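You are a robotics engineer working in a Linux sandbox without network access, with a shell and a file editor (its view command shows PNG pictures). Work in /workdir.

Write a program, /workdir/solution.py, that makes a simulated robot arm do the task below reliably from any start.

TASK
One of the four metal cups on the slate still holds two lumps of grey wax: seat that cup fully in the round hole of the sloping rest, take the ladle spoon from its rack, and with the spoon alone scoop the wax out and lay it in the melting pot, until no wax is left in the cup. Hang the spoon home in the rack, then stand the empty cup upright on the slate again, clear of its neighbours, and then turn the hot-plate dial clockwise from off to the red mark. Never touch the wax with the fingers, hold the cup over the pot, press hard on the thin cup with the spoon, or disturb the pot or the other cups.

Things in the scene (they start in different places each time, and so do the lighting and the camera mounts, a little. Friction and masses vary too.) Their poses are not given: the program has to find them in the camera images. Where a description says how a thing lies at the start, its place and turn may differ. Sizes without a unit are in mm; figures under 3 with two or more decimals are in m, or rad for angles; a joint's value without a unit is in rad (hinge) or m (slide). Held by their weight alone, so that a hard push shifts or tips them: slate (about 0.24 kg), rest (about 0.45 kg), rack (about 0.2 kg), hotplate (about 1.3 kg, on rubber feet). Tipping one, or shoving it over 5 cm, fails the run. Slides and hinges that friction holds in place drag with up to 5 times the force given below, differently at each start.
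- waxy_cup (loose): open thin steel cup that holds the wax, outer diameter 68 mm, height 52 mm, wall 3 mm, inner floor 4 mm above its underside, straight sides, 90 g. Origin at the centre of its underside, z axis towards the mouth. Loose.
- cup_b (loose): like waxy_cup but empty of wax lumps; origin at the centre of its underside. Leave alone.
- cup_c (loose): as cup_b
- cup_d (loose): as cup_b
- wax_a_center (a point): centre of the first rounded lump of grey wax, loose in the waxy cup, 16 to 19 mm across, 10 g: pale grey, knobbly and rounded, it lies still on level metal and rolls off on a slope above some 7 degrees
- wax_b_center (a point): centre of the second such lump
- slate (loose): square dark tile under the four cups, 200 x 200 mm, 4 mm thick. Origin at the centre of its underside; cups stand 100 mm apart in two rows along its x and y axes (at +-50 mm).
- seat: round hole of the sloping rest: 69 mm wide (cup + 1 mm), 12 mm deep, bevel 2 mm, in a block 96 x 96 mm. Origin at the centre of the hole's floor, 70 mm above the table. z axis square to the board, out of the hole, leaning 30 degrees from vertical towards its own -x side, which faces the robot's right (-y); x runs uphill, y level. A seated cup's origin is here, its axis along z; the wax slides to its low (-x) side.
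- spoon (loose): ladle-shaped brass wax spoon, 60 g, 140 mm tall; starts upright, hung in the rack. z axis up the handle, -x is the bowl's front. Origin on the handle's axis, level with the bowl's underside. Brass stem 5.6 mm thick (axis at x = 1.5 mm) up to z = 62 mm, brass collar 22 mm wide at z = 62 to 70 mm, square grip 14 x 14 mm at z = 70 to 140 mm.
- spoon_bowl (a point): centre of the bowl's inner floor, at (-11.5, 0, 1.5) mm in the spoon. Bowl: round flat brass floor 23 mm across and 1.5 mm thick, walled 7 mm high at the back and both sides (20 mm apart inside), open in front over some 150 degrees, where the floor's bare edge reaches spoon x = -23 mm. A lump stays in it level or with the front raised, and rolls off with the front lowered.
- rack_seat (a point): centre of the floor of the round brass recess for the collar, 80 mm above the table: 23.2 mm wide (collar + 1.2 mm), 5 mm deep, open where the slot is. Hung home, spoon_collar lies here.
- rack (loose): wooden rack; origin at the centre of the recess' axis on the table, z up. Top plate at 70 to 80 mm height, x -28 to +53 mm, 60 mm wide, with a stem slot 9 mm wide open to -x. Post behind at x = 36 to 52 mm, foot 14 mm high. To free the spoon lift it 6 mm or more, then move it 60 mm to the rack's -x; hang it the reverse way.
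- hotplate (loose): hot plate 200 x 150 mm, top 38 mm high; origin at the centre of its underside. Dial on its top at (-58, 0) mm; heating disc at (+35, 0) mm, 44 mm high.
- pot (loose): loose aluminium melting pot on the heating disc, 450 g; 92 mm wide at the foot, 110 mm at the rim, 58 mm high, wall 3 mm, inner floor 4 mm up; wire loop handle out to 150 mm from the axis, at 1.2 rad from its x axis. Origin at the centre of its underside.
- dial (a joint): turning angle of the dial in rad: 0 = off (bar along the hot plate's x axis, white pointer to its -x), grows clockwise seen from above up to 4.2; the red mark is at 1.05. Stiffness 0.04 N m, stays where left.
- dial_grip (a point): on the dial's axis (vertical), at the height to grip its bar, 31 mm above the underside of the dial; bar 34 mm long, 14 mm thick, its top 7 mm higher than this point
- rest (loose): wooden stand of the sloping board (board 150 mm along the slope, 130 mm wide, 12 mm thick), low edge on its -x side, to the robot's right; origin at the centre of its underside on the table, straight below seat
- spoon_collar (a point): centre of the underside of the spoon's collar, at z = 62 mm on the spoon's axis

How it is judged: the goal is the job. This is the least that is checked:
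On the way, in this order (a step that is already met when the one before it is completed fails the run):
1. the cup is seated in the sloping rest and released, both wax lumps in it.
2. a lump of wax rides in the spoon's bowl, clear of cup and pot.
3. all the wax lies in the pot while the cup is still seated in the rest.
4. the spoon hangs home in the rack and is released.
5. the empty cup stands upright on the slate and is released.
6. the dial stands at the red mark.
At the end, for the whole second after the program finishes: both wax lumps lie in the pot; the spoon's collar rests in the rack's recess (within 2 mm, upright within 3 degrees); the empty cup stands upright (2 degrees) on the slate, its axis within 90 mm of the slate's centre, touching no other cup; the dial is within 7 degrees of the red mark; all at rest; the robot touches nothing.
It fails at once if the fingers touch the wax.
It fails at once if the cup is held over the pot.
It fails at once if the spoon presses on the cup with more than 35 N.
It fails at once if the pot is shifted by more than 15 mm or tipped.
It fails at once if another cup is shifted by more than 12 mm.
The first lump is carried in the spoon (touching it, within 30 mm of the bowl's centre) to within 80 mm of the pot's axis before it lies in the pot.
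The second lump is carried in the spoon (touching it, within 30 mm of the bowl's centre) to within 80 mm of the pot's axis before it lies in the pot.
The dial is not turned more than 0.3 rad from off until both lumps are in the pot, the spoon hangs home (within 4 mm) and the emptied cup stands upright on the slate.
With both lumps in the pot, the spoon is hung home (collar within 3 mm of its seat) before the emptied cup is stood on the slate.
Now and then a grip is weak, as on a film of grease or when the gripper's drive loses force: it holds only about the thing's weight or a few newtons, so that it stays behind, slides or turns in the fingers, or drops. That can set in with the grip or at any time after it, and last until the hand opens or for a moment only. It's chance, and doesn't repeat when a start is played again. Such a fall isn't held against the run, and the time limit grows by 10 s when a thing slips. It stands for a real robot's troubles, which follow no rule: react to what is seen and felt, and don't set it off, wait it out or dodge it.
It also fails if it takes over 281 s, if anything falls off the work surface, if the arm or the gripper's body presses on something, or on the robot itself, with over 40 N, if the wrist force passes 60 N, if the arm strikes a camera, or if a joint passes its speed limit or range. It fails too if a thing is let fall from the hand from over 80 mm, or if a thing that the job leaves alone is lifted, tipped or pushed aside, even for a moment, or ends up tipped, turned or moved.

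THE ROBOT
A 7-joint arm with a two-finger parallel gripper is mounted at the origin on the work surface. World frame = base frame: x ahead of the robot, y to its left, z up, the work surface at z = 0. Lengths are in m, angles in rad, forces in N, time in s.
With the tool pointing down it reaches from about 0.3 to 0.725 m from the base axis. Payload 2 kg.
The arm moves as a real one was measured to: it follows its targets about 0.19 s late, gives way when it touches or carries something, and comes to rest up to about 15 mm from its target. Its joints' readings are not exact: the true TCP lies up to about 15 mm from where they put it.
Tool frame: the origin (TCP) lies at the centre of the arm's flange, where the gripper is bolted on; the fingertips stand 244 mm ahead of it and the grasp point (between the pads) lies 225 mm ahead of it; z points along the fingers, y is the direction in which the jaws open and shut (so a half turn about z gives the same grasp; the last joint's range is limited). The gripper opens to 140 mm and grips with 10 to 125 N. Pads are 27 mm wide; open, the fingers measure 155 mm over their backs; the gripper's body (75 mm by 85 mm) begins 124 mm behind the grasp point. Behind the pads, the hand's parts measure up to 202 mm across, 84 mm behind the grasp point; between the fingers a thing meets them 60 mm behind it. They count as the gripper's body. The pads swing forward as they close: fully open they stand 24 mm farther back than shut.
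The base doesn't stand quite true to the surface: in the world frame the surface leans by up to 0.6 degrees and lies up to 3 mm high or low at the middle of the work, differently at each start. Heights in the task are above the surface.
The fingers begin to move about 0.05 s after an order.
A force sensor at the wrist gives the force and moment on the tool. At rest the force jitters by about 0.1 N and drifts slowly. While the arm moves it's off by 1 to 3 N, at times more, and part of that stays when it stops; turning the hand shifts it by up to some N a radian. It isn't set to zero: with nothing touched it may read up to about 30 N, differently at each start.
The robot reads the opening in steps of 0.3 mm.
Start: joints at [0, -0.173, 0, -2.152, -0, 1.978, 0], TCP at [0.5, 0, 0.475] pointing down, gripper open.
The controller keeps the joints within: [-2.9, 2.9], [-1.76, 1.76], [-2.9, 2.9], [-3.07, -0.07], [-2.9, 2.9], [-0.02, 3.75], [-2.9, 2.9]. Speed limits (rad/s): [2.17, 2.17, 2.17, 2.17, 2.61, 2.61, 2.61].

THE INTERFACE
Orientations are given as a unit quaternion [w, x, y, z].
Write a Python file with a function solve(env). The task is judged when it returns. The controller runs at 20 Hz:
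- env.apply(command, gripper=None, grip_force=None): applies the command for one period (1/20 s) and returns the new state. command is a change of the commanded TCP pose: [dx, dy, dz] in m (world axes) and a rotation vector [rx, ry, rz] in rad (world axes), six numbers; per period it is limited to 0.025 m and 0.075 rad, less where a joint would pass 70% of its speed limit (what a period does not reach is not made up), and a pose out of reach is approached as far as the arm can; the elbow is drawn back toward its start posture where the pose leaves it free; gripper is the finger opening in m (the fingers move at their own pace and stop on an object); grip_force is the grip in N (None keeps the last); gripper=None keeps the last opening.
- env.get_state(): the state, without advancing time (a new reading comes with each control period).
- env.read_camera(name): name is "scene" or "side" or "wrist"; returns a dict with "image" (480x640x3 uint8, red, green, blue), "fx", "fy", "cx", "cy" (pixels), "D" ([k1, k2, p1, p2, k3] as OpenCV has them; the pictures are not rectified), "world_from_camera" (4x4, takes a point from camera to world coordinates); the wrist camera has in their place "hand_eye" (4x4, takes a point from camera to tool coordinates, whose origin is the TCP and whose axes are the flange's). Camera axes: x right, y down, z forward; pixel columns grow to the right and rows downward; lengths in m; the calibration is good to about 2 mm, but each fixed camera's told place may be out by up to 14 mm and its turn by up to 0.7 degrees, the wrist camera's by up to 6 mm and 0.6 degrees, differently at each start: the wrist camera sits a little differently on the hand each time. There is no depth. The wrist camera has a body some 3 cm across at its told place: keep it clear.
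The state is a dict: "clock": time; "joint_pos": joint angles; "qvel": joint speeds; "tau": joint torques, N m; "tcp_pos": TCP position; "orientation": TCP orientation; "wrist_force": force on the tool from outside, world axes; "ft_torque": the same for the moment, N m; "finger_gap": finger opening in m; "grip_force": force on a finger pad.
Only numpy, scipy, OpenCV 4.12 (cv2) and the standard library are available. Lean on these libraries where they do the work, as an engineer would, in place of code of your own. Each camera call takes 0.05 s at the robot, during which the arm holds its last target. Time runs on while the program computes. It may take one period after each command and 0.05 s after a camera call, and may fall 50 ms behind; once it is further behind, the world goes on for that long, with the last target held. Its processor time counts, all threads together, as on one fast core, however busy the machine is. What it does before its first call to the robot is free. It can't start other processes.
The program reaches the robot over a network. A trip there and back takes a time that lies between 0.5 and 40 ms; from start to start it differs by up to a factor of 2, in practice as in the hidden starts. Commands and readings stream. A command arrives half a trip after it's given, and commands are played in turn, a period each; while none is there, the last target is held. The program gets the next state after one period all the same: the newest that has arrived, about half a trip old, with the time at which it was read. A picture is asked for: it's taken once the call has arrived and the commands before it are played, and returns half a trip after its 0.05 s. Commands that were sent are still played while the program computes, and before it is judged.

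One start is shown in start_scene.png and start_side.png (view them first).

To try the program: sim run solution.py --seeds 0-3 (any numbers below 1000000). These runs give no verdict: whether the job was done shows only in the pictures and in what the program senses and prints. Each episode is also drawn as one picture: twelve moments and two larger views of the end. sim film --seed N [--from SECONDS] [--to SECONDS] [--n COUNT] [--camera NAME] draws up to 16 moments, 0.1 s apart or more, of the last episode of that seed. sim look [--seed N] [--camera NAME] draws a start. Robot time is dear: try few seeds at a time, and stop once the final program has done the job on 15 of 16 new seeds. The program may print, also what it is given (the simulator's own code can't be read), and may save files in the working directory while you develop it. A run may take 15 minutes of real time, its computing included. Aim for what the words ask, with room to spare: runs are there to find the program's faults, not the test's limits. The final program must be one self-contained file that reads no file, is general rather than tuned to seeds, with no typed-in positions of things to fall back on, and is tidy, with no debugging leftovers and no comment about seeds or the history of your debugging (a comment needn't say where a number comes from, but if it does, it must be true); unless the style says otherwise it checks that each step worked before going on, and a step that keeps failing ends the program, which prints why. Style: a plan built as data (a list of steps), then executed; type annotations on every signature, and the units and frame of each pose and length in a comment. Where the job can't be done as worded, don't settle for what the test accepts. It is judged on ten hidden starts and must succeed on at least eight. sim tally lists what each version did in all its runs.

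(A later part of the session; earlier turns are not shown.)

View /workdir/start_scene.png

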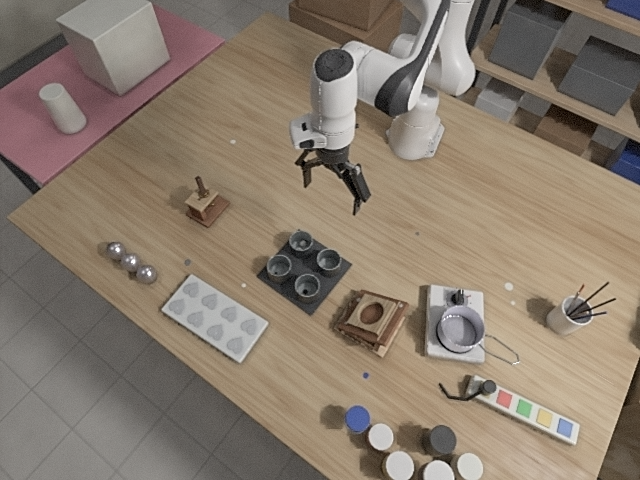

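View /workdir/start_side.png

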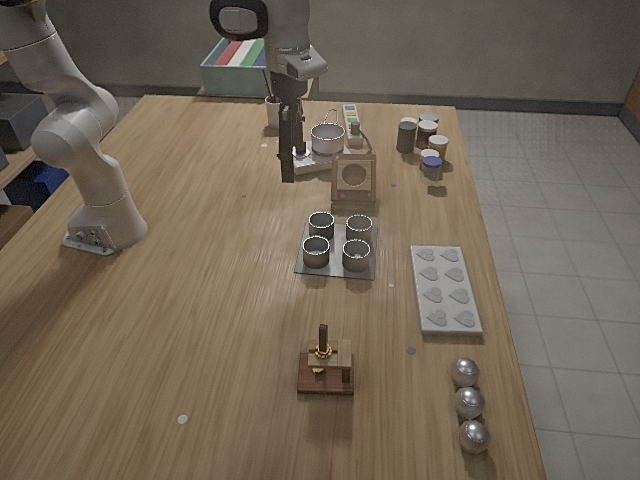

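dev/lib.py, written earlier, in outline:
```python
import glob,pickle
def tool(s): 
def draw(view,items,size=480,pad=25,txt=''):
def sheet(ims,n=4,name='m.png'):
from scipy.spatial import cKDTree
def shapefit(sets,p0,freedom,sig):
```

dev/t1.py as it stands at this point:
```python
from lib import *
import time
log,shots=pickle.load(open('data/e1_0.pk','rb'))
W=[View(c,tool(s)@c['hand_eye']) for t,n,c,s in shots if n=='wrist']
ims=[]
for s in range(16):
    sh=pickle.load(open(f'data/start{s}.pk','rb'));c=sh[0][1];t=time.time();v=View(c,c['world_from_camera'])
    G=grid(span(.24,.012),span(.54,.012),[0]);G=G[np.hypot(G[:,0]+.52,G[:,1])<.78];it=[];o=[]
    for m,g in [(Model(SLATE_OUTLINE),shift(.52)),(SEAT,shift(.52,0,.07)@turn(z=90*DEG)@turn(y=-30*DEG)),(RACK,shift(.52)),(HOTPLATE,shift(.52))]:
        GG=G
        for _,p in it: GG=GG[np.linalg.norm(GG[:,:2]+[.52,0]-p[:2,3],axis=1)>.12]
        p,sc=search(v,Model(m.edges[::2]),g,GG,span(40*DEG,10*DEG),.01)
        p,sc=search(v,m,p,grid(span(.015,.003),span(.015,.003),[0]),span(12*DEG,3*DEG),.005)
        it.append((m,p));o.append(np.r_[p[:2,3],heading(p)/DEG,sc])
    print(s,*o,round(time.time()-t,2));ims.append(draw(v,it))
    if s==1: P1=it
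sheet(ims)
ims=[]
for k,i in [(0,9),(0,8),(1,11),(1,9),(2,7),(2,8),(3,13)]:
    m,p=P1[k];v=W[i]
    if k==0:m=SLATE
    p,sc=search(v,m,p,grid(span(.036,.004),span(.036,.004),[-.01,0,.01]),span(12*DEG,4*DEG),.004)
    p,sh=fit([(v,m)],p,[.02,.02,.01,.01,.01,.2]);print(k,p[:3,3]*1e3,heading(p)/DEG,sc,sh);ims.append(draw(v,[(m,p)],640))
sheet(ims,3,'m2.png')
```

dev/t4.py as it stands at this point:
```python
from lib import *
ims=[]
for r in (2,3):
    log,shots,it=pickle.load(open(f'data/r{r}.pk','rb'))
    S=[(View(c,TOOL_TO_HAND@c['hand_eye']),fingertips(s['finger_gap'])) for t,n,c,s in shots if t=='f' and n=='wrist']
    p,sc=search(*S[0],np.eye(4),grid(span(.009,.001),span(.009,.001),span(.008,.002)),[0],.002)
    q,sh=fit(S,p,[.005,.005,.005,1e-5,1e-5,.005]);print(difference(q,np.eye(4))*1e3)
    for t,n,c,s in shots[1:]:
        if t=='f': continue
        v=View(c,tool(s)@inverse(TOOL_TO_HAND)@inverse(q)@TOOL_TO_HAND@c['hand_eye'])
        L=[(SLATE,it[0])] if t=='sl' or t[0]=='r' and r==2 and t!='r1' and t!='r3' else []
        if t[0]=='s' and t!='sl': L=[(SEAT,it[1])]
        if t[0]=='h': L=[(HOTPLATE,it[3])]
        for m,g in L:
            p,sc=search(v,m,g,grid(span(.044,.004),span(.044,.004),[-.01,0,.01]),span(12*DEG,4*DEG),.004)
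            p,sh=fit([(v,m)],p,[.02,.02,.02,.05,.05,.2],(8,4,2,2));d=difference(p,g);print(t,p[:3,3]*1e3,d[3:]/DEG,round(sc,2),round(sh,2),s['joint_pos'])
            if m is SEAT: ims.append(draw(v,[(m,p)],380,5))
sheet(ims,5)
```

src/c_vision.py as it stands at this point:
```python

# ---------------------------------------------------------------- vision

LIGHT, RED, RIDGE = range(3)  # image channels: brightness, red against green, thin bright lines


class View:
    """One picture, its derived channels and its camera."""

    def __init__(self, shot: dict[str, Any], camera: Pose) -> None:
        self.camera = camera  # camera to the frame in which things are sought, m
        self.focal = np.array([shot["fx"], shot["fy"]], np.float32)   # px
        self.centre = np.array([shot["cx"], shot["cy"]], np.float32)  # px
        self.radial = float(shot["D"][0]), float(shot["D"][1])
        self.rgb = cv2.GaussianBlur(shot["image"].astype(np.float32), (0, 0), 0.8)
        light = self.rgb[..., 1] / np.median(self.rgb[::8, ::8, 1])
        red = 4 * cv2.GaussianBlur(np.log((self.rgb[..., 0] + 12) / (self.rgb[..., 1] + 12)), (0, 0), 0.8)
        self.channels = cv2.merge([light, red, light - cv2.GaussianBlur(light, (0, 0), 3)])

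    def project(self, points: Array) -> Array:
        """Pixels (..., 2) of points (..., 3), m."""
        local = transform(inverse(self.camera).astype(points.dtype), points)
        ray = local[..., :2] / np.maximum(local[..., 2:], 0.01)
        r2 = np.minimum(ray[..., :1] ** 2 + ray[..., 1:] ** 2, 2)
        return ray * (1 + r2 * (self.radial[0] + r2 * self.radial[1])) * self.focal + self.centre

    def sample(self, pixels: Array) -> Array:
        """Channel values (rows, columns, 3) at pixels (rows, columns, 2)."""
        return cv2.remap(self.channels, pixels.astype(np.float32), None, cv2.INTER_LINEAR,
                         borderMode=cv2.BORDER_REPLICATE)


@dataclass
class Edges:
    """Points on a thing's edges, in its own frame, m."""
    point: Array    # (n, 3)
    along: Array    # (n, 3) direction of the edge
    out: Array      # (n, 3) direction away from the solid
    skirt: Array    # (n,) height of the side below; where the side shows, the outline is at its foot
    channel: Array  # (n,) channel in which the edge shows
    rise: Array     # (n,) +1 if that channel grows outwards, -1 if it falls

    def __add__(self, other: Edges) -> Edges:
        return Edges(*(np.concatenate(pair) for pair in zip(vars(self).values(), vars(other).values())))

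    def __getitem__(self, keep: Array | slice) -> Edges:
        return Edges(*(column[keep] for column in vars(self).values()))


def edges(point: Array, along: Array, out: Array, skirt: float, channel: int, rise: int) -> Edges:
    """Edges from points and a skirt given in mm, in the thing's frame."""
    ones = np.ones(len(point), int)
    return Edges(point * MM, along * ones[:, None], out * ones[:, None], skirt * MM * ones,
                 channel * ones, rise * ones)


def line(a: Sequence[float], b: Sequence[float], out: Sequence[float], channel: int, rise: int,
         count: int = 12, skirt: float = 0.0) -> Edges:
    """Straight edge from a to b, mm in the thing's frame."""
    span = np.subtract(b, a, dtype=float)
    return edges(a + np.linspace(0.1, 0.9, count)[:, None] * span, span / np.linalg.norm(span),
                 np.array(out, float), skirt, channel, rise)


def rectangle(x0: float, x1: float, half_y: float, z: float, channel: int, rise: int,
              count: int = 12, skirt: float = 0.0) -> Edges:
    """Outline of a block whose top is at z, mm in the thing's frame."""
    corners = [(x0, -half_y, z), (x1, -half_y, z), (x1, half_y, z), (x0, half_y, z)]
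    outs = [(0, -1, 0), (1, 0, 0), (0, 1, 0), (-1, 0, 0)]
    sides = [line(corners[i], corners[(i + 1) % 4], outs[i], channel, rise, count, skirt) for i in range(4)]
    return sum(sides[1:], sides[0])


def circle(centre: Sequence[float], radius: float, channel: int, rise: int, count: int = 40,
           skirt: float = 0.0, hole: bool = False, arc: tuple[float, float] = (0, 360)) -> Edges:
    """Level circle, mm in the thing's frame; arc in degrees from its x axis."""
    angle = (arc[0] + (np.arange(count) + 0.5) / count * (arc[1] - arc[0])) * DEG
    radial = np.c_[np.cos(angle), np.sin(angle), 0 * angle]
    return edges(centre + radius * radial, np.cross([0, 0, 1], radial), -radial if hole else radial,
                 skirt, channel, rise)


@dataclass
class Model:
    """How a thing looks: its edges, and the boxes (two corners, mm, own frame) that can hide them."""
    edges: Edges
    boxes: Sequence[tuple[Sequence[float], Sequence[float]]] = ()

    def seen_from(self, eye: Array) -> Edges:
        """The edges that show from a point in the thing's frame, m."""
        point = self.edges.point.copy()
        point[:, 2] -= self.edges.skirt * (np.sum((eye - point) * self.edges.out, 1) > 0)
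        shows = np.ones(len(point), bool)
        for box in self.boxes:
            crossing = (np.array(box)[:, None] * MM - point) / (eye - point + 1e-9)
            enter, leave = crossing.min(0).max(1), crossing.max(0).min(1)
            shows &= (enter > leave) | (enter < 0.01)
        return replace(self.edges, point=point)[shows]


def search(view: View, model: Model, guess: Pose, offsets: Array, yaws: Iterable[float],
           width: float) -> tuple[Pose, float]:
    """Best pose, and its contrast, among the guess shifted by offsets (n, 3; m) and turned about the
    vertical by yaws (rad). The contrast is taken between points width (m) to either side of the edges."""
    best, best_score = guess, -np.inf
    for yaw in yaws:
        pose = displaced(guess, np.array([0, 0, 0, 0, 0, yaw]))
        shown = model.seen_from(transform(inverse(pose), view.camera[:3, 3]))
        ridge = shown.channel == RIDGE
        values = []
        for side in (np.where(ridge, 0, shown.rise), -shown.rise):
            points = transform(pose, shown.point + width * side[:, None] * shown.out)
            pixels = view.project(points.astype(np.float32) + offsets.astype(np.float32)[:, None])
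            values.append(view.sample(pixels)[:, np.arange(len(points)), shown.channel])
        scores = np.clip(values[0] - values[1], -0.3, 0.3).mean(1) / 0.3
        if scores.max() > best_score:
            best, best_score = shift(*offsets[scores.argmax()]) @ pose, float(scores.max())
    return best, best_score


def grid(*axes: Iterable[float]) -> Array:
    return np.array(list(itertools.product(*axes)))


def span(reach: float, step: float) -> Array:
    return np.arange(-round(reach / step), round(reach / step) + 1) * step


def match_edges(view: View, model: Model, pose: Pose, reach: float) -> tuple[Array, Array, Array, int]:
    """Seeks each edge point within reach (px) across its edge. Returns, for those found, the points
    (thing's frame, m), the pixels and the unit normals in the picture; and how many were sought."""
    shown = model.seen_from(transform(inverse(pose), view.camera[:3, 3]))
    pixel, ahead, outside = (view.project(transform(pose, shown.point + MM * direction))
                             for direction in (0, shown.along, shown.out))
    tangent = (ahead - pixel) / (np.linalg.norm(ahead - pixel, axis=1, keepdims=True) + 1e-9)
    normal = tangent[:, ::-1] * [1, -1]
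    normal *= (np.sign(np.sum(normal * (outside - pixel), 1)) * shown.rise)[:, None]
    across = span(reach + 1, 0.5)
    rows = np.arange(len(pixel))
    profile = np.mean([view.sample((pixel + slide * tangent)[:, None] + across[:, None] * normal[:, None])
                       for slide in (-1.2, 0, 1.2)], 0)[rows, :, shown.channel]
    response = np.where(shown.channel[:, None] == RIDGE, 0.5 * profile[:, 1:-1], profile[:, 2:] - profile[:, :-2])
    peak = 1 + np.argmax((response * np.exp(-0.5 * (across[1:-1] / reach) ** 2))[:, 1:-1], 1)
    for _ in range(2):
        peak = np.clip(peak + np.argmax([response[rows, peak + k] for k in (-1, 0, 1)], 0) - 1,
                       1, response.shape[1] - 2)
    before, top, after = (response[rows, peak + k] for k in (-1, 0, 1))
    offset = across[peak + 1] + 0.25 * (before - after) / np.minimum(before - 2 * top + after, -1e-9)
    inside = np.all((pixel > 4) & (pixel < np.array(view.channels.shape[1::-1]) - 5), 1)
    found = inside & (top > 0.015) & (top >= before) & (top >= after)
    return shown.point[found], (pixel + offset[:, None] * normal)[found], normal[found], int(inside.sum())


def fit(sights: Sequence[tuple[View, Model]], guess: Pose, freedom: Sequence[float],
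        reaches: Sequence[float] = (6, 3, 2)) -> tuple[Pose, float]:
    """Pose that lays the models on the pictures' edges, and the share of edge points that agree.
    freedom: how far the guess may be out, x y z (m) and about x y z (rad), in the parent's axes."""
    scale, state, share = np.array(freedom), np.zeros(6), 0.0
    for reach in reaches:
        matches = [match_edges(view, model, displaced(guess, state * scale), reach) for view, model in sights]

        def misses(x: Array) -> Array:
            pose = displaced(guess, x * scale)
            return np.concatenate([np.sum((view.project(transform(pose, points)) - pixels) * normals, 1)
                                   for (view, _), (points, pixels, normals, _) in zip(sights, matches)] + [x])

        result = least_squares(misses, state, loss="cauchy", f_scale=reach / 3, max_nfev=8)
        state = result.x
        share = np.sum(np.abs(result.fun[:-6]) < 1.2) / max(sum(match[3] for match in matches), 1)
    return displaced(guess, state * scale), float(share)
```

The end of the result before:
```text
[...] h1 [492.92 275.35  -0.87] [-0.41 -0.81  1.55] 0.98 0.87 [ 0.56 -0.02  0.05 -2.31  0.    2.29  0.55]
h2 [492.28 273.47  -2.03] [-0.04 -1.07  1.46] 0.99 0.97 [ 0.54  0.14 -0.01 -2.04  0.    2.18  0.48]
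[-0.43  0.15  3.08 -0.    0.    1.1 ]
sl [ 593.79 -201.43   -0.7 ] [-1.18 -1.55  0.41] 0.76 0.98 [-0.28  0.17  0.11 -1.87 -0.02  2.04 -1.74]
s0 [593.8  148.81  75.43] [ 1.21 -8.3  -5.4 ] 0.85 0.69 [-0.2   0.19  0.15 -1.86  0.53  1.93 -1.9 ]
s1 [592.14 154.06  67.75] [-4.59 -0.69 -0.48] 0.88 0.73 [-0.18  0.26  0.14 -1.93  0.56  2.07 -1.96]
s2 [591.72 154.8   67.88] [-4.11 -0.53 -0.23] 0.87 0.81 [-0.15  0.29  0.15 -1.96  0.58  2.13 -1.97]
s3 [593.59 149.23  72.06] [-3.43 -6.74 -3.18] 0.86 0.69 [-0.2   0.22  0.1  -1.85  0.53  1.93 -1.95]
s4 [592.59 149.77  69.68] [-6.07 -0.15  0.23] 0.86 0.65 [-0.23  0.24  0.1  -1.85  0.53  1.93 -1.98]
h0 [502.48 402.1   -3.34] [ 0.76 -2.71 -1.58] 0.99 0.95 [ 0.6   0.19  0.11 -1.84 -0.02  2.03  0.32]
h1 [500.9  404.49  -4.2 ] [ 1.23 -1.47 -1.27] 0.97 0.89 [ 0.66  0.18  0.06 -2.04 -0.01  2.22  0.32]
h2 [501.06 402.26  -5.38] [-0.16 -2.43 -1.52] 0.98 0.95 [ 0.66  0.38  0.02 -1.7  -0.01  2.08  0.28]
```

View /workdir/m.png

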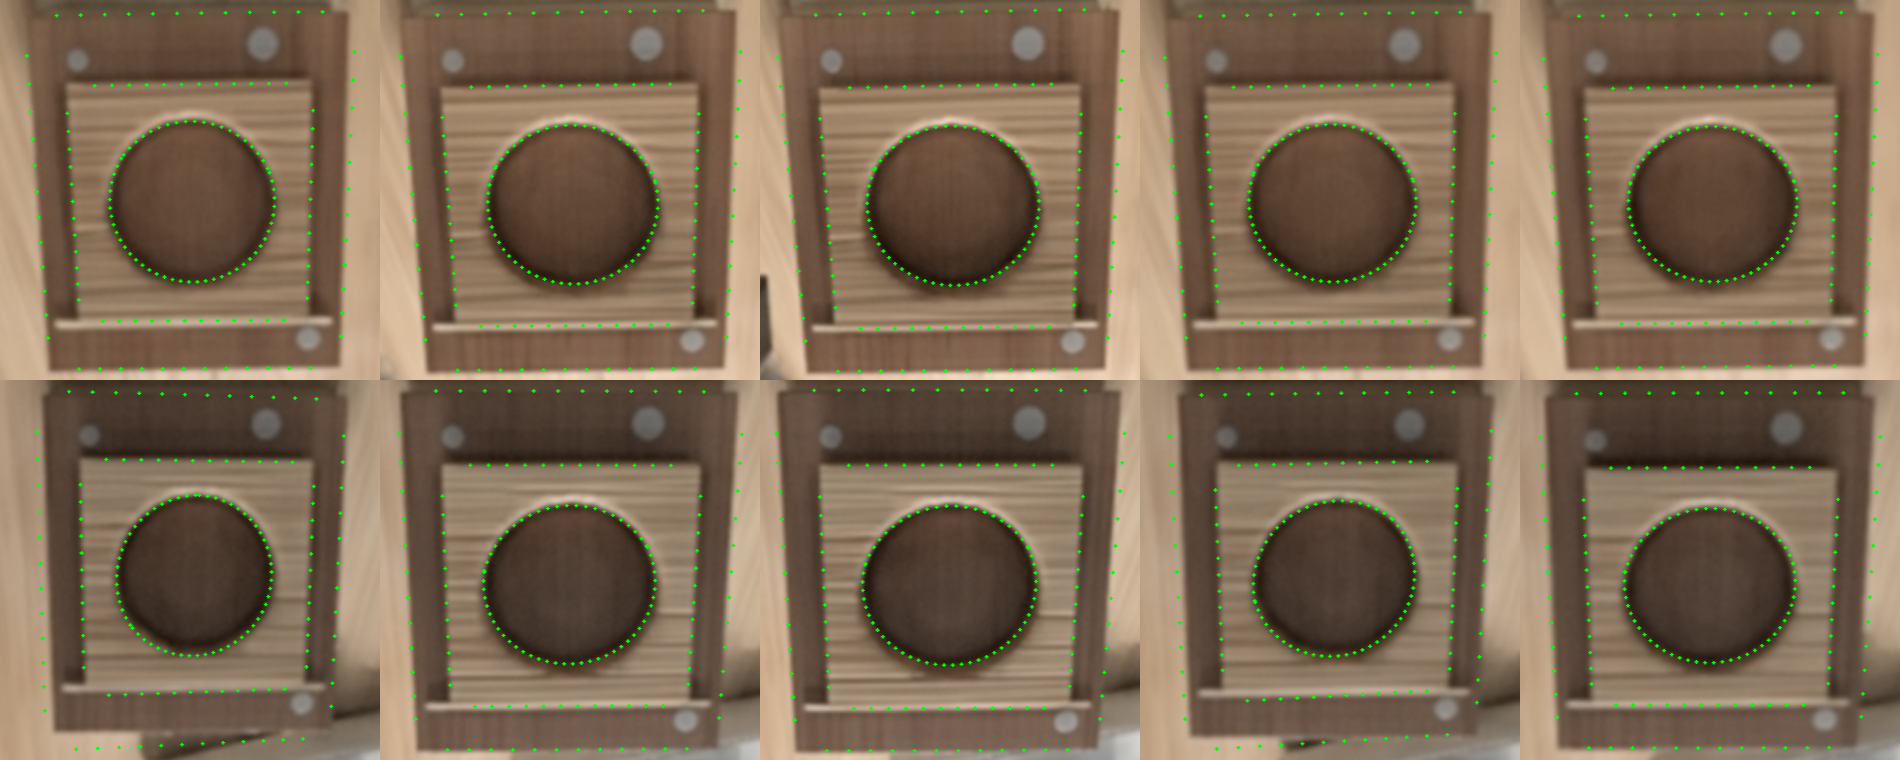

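```bash
cd /workdir; cat > dev/t4.py <<'E'
from lib import *
def seat(p):
    b=rectangle(p[0],48,p[1],12,LIGHT,-1,skirt=12);o=rectangle(p[2],p[3],p[4],0,LIGHT,1,skirt=12)
    return Model(b[:12]+b[24:]+o[:36]+circle((0,0,10),p[5],LIGHT,-1,60,skirt=10,hole=True))
def rack(p):
    foot=rectangle(p[0],p[1],p[2],14,RED,-1,skirt=14);plate=rectangle(p[3],53,p[4],80,LIGHT,-1,skirt=10);top=rectangle(-7,7,7,158,LIGHT,1,6)
    foot=rectangle(p[0],p[1],p[2],14,LIGHT,1,skirt=14)
    return Model(foot+plate[:7]+plate[29:40]+plate[44:]+top[:6]+top[6:12]+top[12:18],[RACK_PLATE,((-7,-7,88),(7,7,158))])
sets=[];sr=[]
for r,q,rk in ((2,shift(.00412,.00146,-.0003)@turn(z=-.008),upright([.608,-.383,-.0],-.05)),(3,shift(-.0004,.00015,.0031),upright([.52,-.499,-.002],-.17))):
    log,shots,it=pickle.load(open(f'data/r{r}.pk','rb'))
    for t,n,c,s in shots[1:]:
        v=View(c,tool(s)@inverse(TOOL_TO_HAND)@inverse(q)@TOOL_TO_HAND@c['hand_eye'])
        if t[0]=='s' and t!='sl':
            p,sc=search(v,SEAT,it[1],grid(span(.044,.002),span(.044,.002),[-.01,0,.01]),span(12*DEG,2*DEG),.004);sets.append((p,[(v,seat)]))
        if t[0]=='r':
            p,sc=search(v,rack([-50,60,44,-28,30]),rk,grid(span(.01,.001),span(.01,.001),span(.01,.005)),[0],.002);sr.append((p,[(v,rack)]))
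p,P=shapefit(sets,[-48,48,-75,75,65,34.5],[.02,.02,.02,.02,.02,.2],np.array([1,.01,1,1,1,1]))
ims=[draw(S[0][0],[(seat(p),q)],380,5) for (_,S),q in zip(sets,P)]
p,P=shapefit(sr,[-50,60,44,-28,30],[.02,.02,.02,.02,.02,.2],np.array([5,5,5,.01,1]))
ims+=[draw(S[0][0],[(rack(p),q)],380,5) for (_,S),q in zip(sr,P)]
sheet(ims,5)
E
python3 dev/t4.py
```

View /workdir/m.png

```text
shape
 [-50.05  48.   -75.    69.83  64.04  35.53]
 mad
 0.24148734767425972
 [ 694.41  133.98   72.54  380.98 -445.05 1434.59]
 [ 694.01  135.71   72.42  380.48 -436.24 1437.76]
 [ 694.    136.63   72.62  377.54 -433.81 1438.94]
 [ 694.2   133.98   71.75  380.18 -442.88 1435.23]
 [ 694.    134.53   71.02  374.98 -434.78 1436.35]
 [ 593.2   153.38   69.43  395.21 -426.88 1571.73]
 [ 592.18  155.31   69.41  400.57 -422.57 1576.94]
 [ 591.85  156.22   69.75  395.73 -417.49 1577.09]
 [ 592.77  153.4    68.97  408.92 -419.15 1573.71]
 [ 592.43  154.39   68.34  403.89 -410.78 1577.73]
shape
 [-50.84  60.77  45.83 -28.    32.67]
 mad
 0.24404851142333367
 [ 608.93 -384.69   -7.39  -30.29   -1.55  -54.39]
 [ 607.57 -384.36   -3.    -35.62  -10.78  -53.47]
 [ 613.77 -391.64  -50.58   52.43   84.62  -46.71]
 [ 610.18 -374.88  -39.02   -9.5    60.63  -48.21]
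 [ 609.64 -383.17  -17.03  -18.56   17.89  -45.99]
 [ 520.97 -502.22   -8.88  -34.64   -9.83 -178.09]
 [ 519.68 -499.61  -12.28  -30.48   -9.64 -175.39]
 [ 520.97 -503.87   -5.7   -46.28   -7.82 -177.6 ]
 [ 520.15 -499.23  -13.02  -33.73   -1.42 -178.46]
 [ 520.89 -500.66  -11.58  -31.12   -2.48 -177.05]
```

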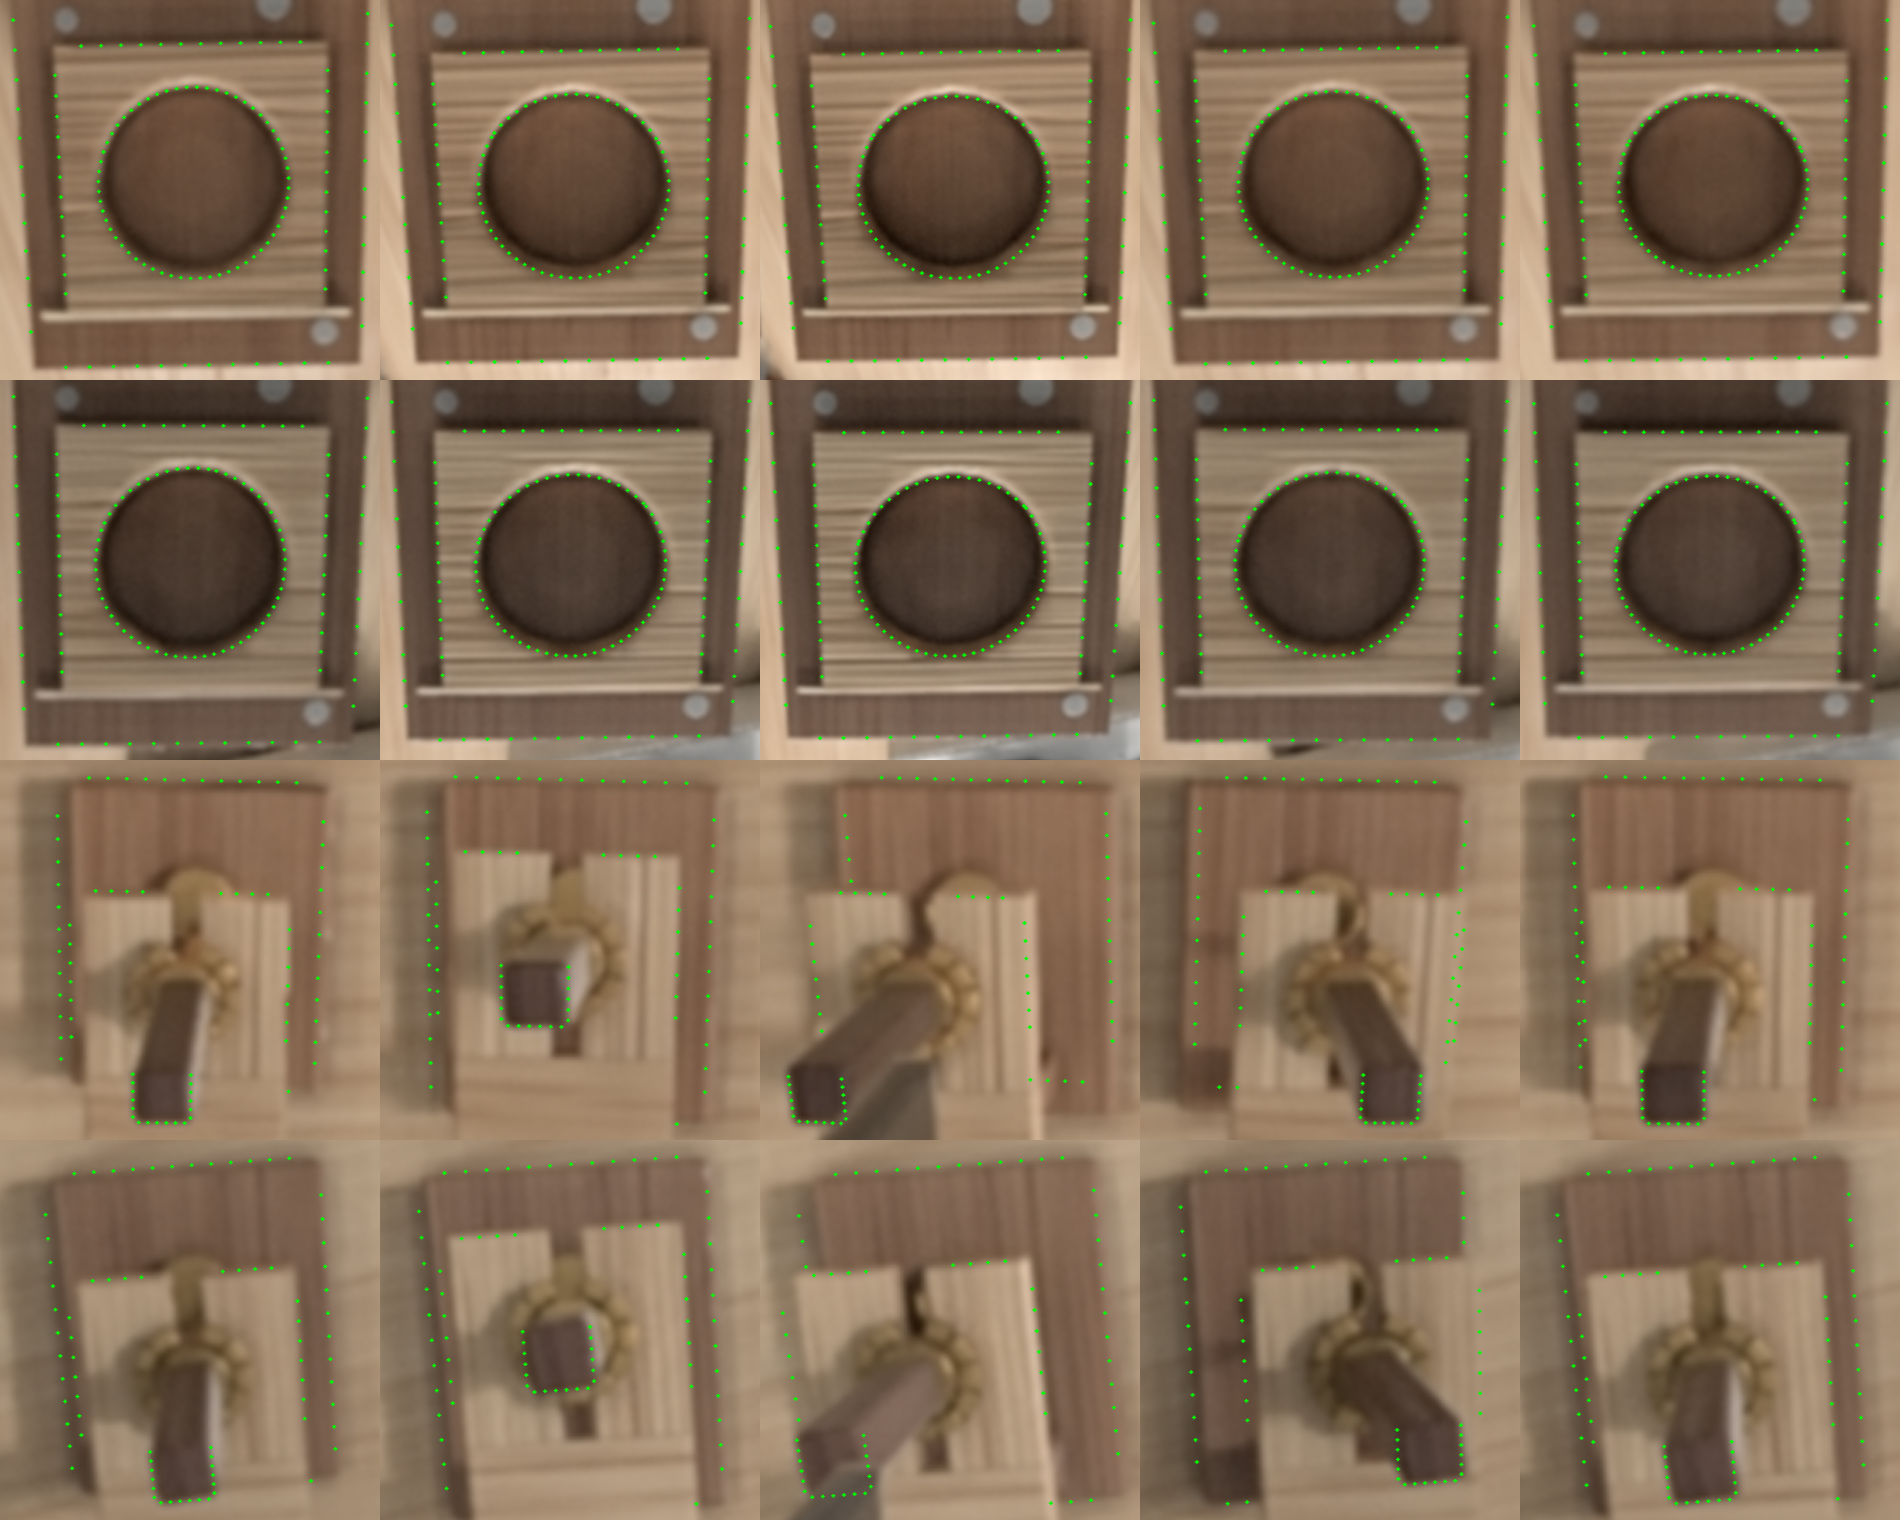

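```bash
cd /workdir; python3 - <<'E'
t=open('src/c_vision.py').read()
a=t.index('        light = self.rgb');b=t.index('    def project')
t=t[:a]+'''        table = np.median(self.rgb[::8, ::8], (0, 1))
        red, green, blue = cv2.split(self.rgb / table[1])
        self.channels = cv2.merge([green, 6 * (red - green * (table[0] / table[1])),
                                   green - cv2.GaussianBlur(green, (0, 0), 3), 2 * (red - blue)])

'''+t[b:]
t=t.replace('''LIGHT, RED, RIDGE = range(3)  # image channels: brightness, red against green, thin bright lines''','''# Image channels: brightness, redness against the table's wood, thin bright lines, brass against steel.
LIGHT, RED, RIDGE, BRASS = range(4)''').replace('(rows, columns, 3) at','(rows, columns, 4) at')
open('src/c_vision.py','w').write(t)
E
cat > dev/t5.py <<'E'
from lib import *
ims=[]
for r in (2,3):
    log,shots,it=pickle.load(open(f'data/r{r}.pk','rb'))
    for t,n,c,s in shots[1:]:
        if t in('r4','s2'):
            v=View(c,np.eye(4));x,y,w=((290,250,130) if t=='r4' else (318,210,250))
            for im in (c['image'][...,::-1],v.channels[...,0]*170,v.channels[...,1]*200+100,v.channels[...,3]*200):
                im=np.clip(im,0,255).astype('u1');im=im if im.ndim==3 else cv2.merge([im]*3)
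                ims.append(cv2.resize(im[y-w//2:y+w//2,x-w//2:x+w//2],(480,480),interpolation=cv2.INTER_CUBIC))
sheet(ims,4,'m2.png')
E
python3 dev/t5.py; OMP_NUM_THREADS=1 python3 dev/t1.py | head -16; python3 dev/t5.py
```

View /workdir/m2.png

```text
0 [ 0.56 -0.2  -6.    0.86] [ 0.66  0.07 93.    0.72] [ 0.39  0.34 33.    0.58] [  0.53   0.31 -14.     0.4 ] 0.4
1 [ 0.54 -0.22  4.    0.92] [ 0.51  0.03 97.    0.88] [  0.48  -0.48 -20.     0.91] [0.48 0.34 6.   1.  ] 0.4
2 [ 0.49 -0.01 -4.    0.96] [ 0.69  0.16 86.    0.87] [ 0.6  -0.34 -2.    0.96] [0.48 0.29 3.   1.  ] 0.42
3 [ 0.59 -0.19  0.    0.97] [ 0.59  0.17 93.    0.87] [  0.53  -0.47 -17.     0.75] [ 0.49  0.41 20.    1.  ] 0.39
4 [ 0.56 -0.25 -3.    0.86] [ 0.69  0.12 87.    0.78] [  0.48  -0.47 -11.     0.84] [ 0.5   0.31 20.    1.  ] 0.38
5 [ 0.6  -0.16  0.    0.95] [ 0.68  0.05 86.    0.89] [ 0.51 -0.35  4.    1.  ] [0.56 0.26 3.   1.  ] 0.39
6 [ 0.57 -0.06  0.    0.95] [ 0.58  0.15 90.    0.7 ] [ 0.5  -0.43 17.    0.78] [0.56 0.34 7.   1.  ] 0.4
7 [ 0.46 -0.08 -3.    0.92] [ 0.67  0.12 90.    0.73] [ 0.44  0.33 33.    0.52] [  0.31  -0.06 -17.     0.4 ] 0.38
8 [ 0.5  -0.11  3.    0.88] [ 0.52  0.17 90.    0.69] [0.51 0.29 3.   0.68] [ 0.49  0.4  13.    0.99] 0.39
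9 [ 0.58 -0.19  3.    0.88] [ 0.52  0.02 86.    0.74] [ 0.45 -0.43 13.    0.67] [0.53 0.37 3.   1.  ] 0.4
10 [ 0.52 -0.2  -3.    0.9 ] [ 0.61  0.06 93.    0.86] [  0.55  -0.41 -26.     0.82] [ 0.45  0.46 -3.    1.  ] 0.39
11 [ 0.48 -0.09 -6.    0.92] [ 0.48  0.21 86.    0.82] [  0.51  -0.43 -10.     0.94] [ 0.46  0.41 13.    1.  ] 0.38
12 [ 0.6  -0.16 -3.    0.75] [ 0.57  0.24 87.    0.87] [ 0.57 -0.41  4.    0.84] [ 0.46  0.41 23.    1.  ] 0.39
13 [ 0.6  -0.14 -3.    0.86] [ 0.6   0.12 83.    0.91] [ 0.52 -0.38 19.    1.  ] [  0.52   0.42 -17.     1.  ] 0.38
14 [ 0.6  -0.13  3.    0.85] [ 0.66  0.09 83.    0.67] [ 0.55 -0.34  7.    0.71] [0.5  0.27 6.   1.  ] 0.39
15 [ 0.6  -0.08 -6.    0.75] [ 0.68  0.16 96.    0.89] [ 0.49 -0.33 -9.    0.99] [ 0.45  0.3  -7.    1.  ] 0.38
```

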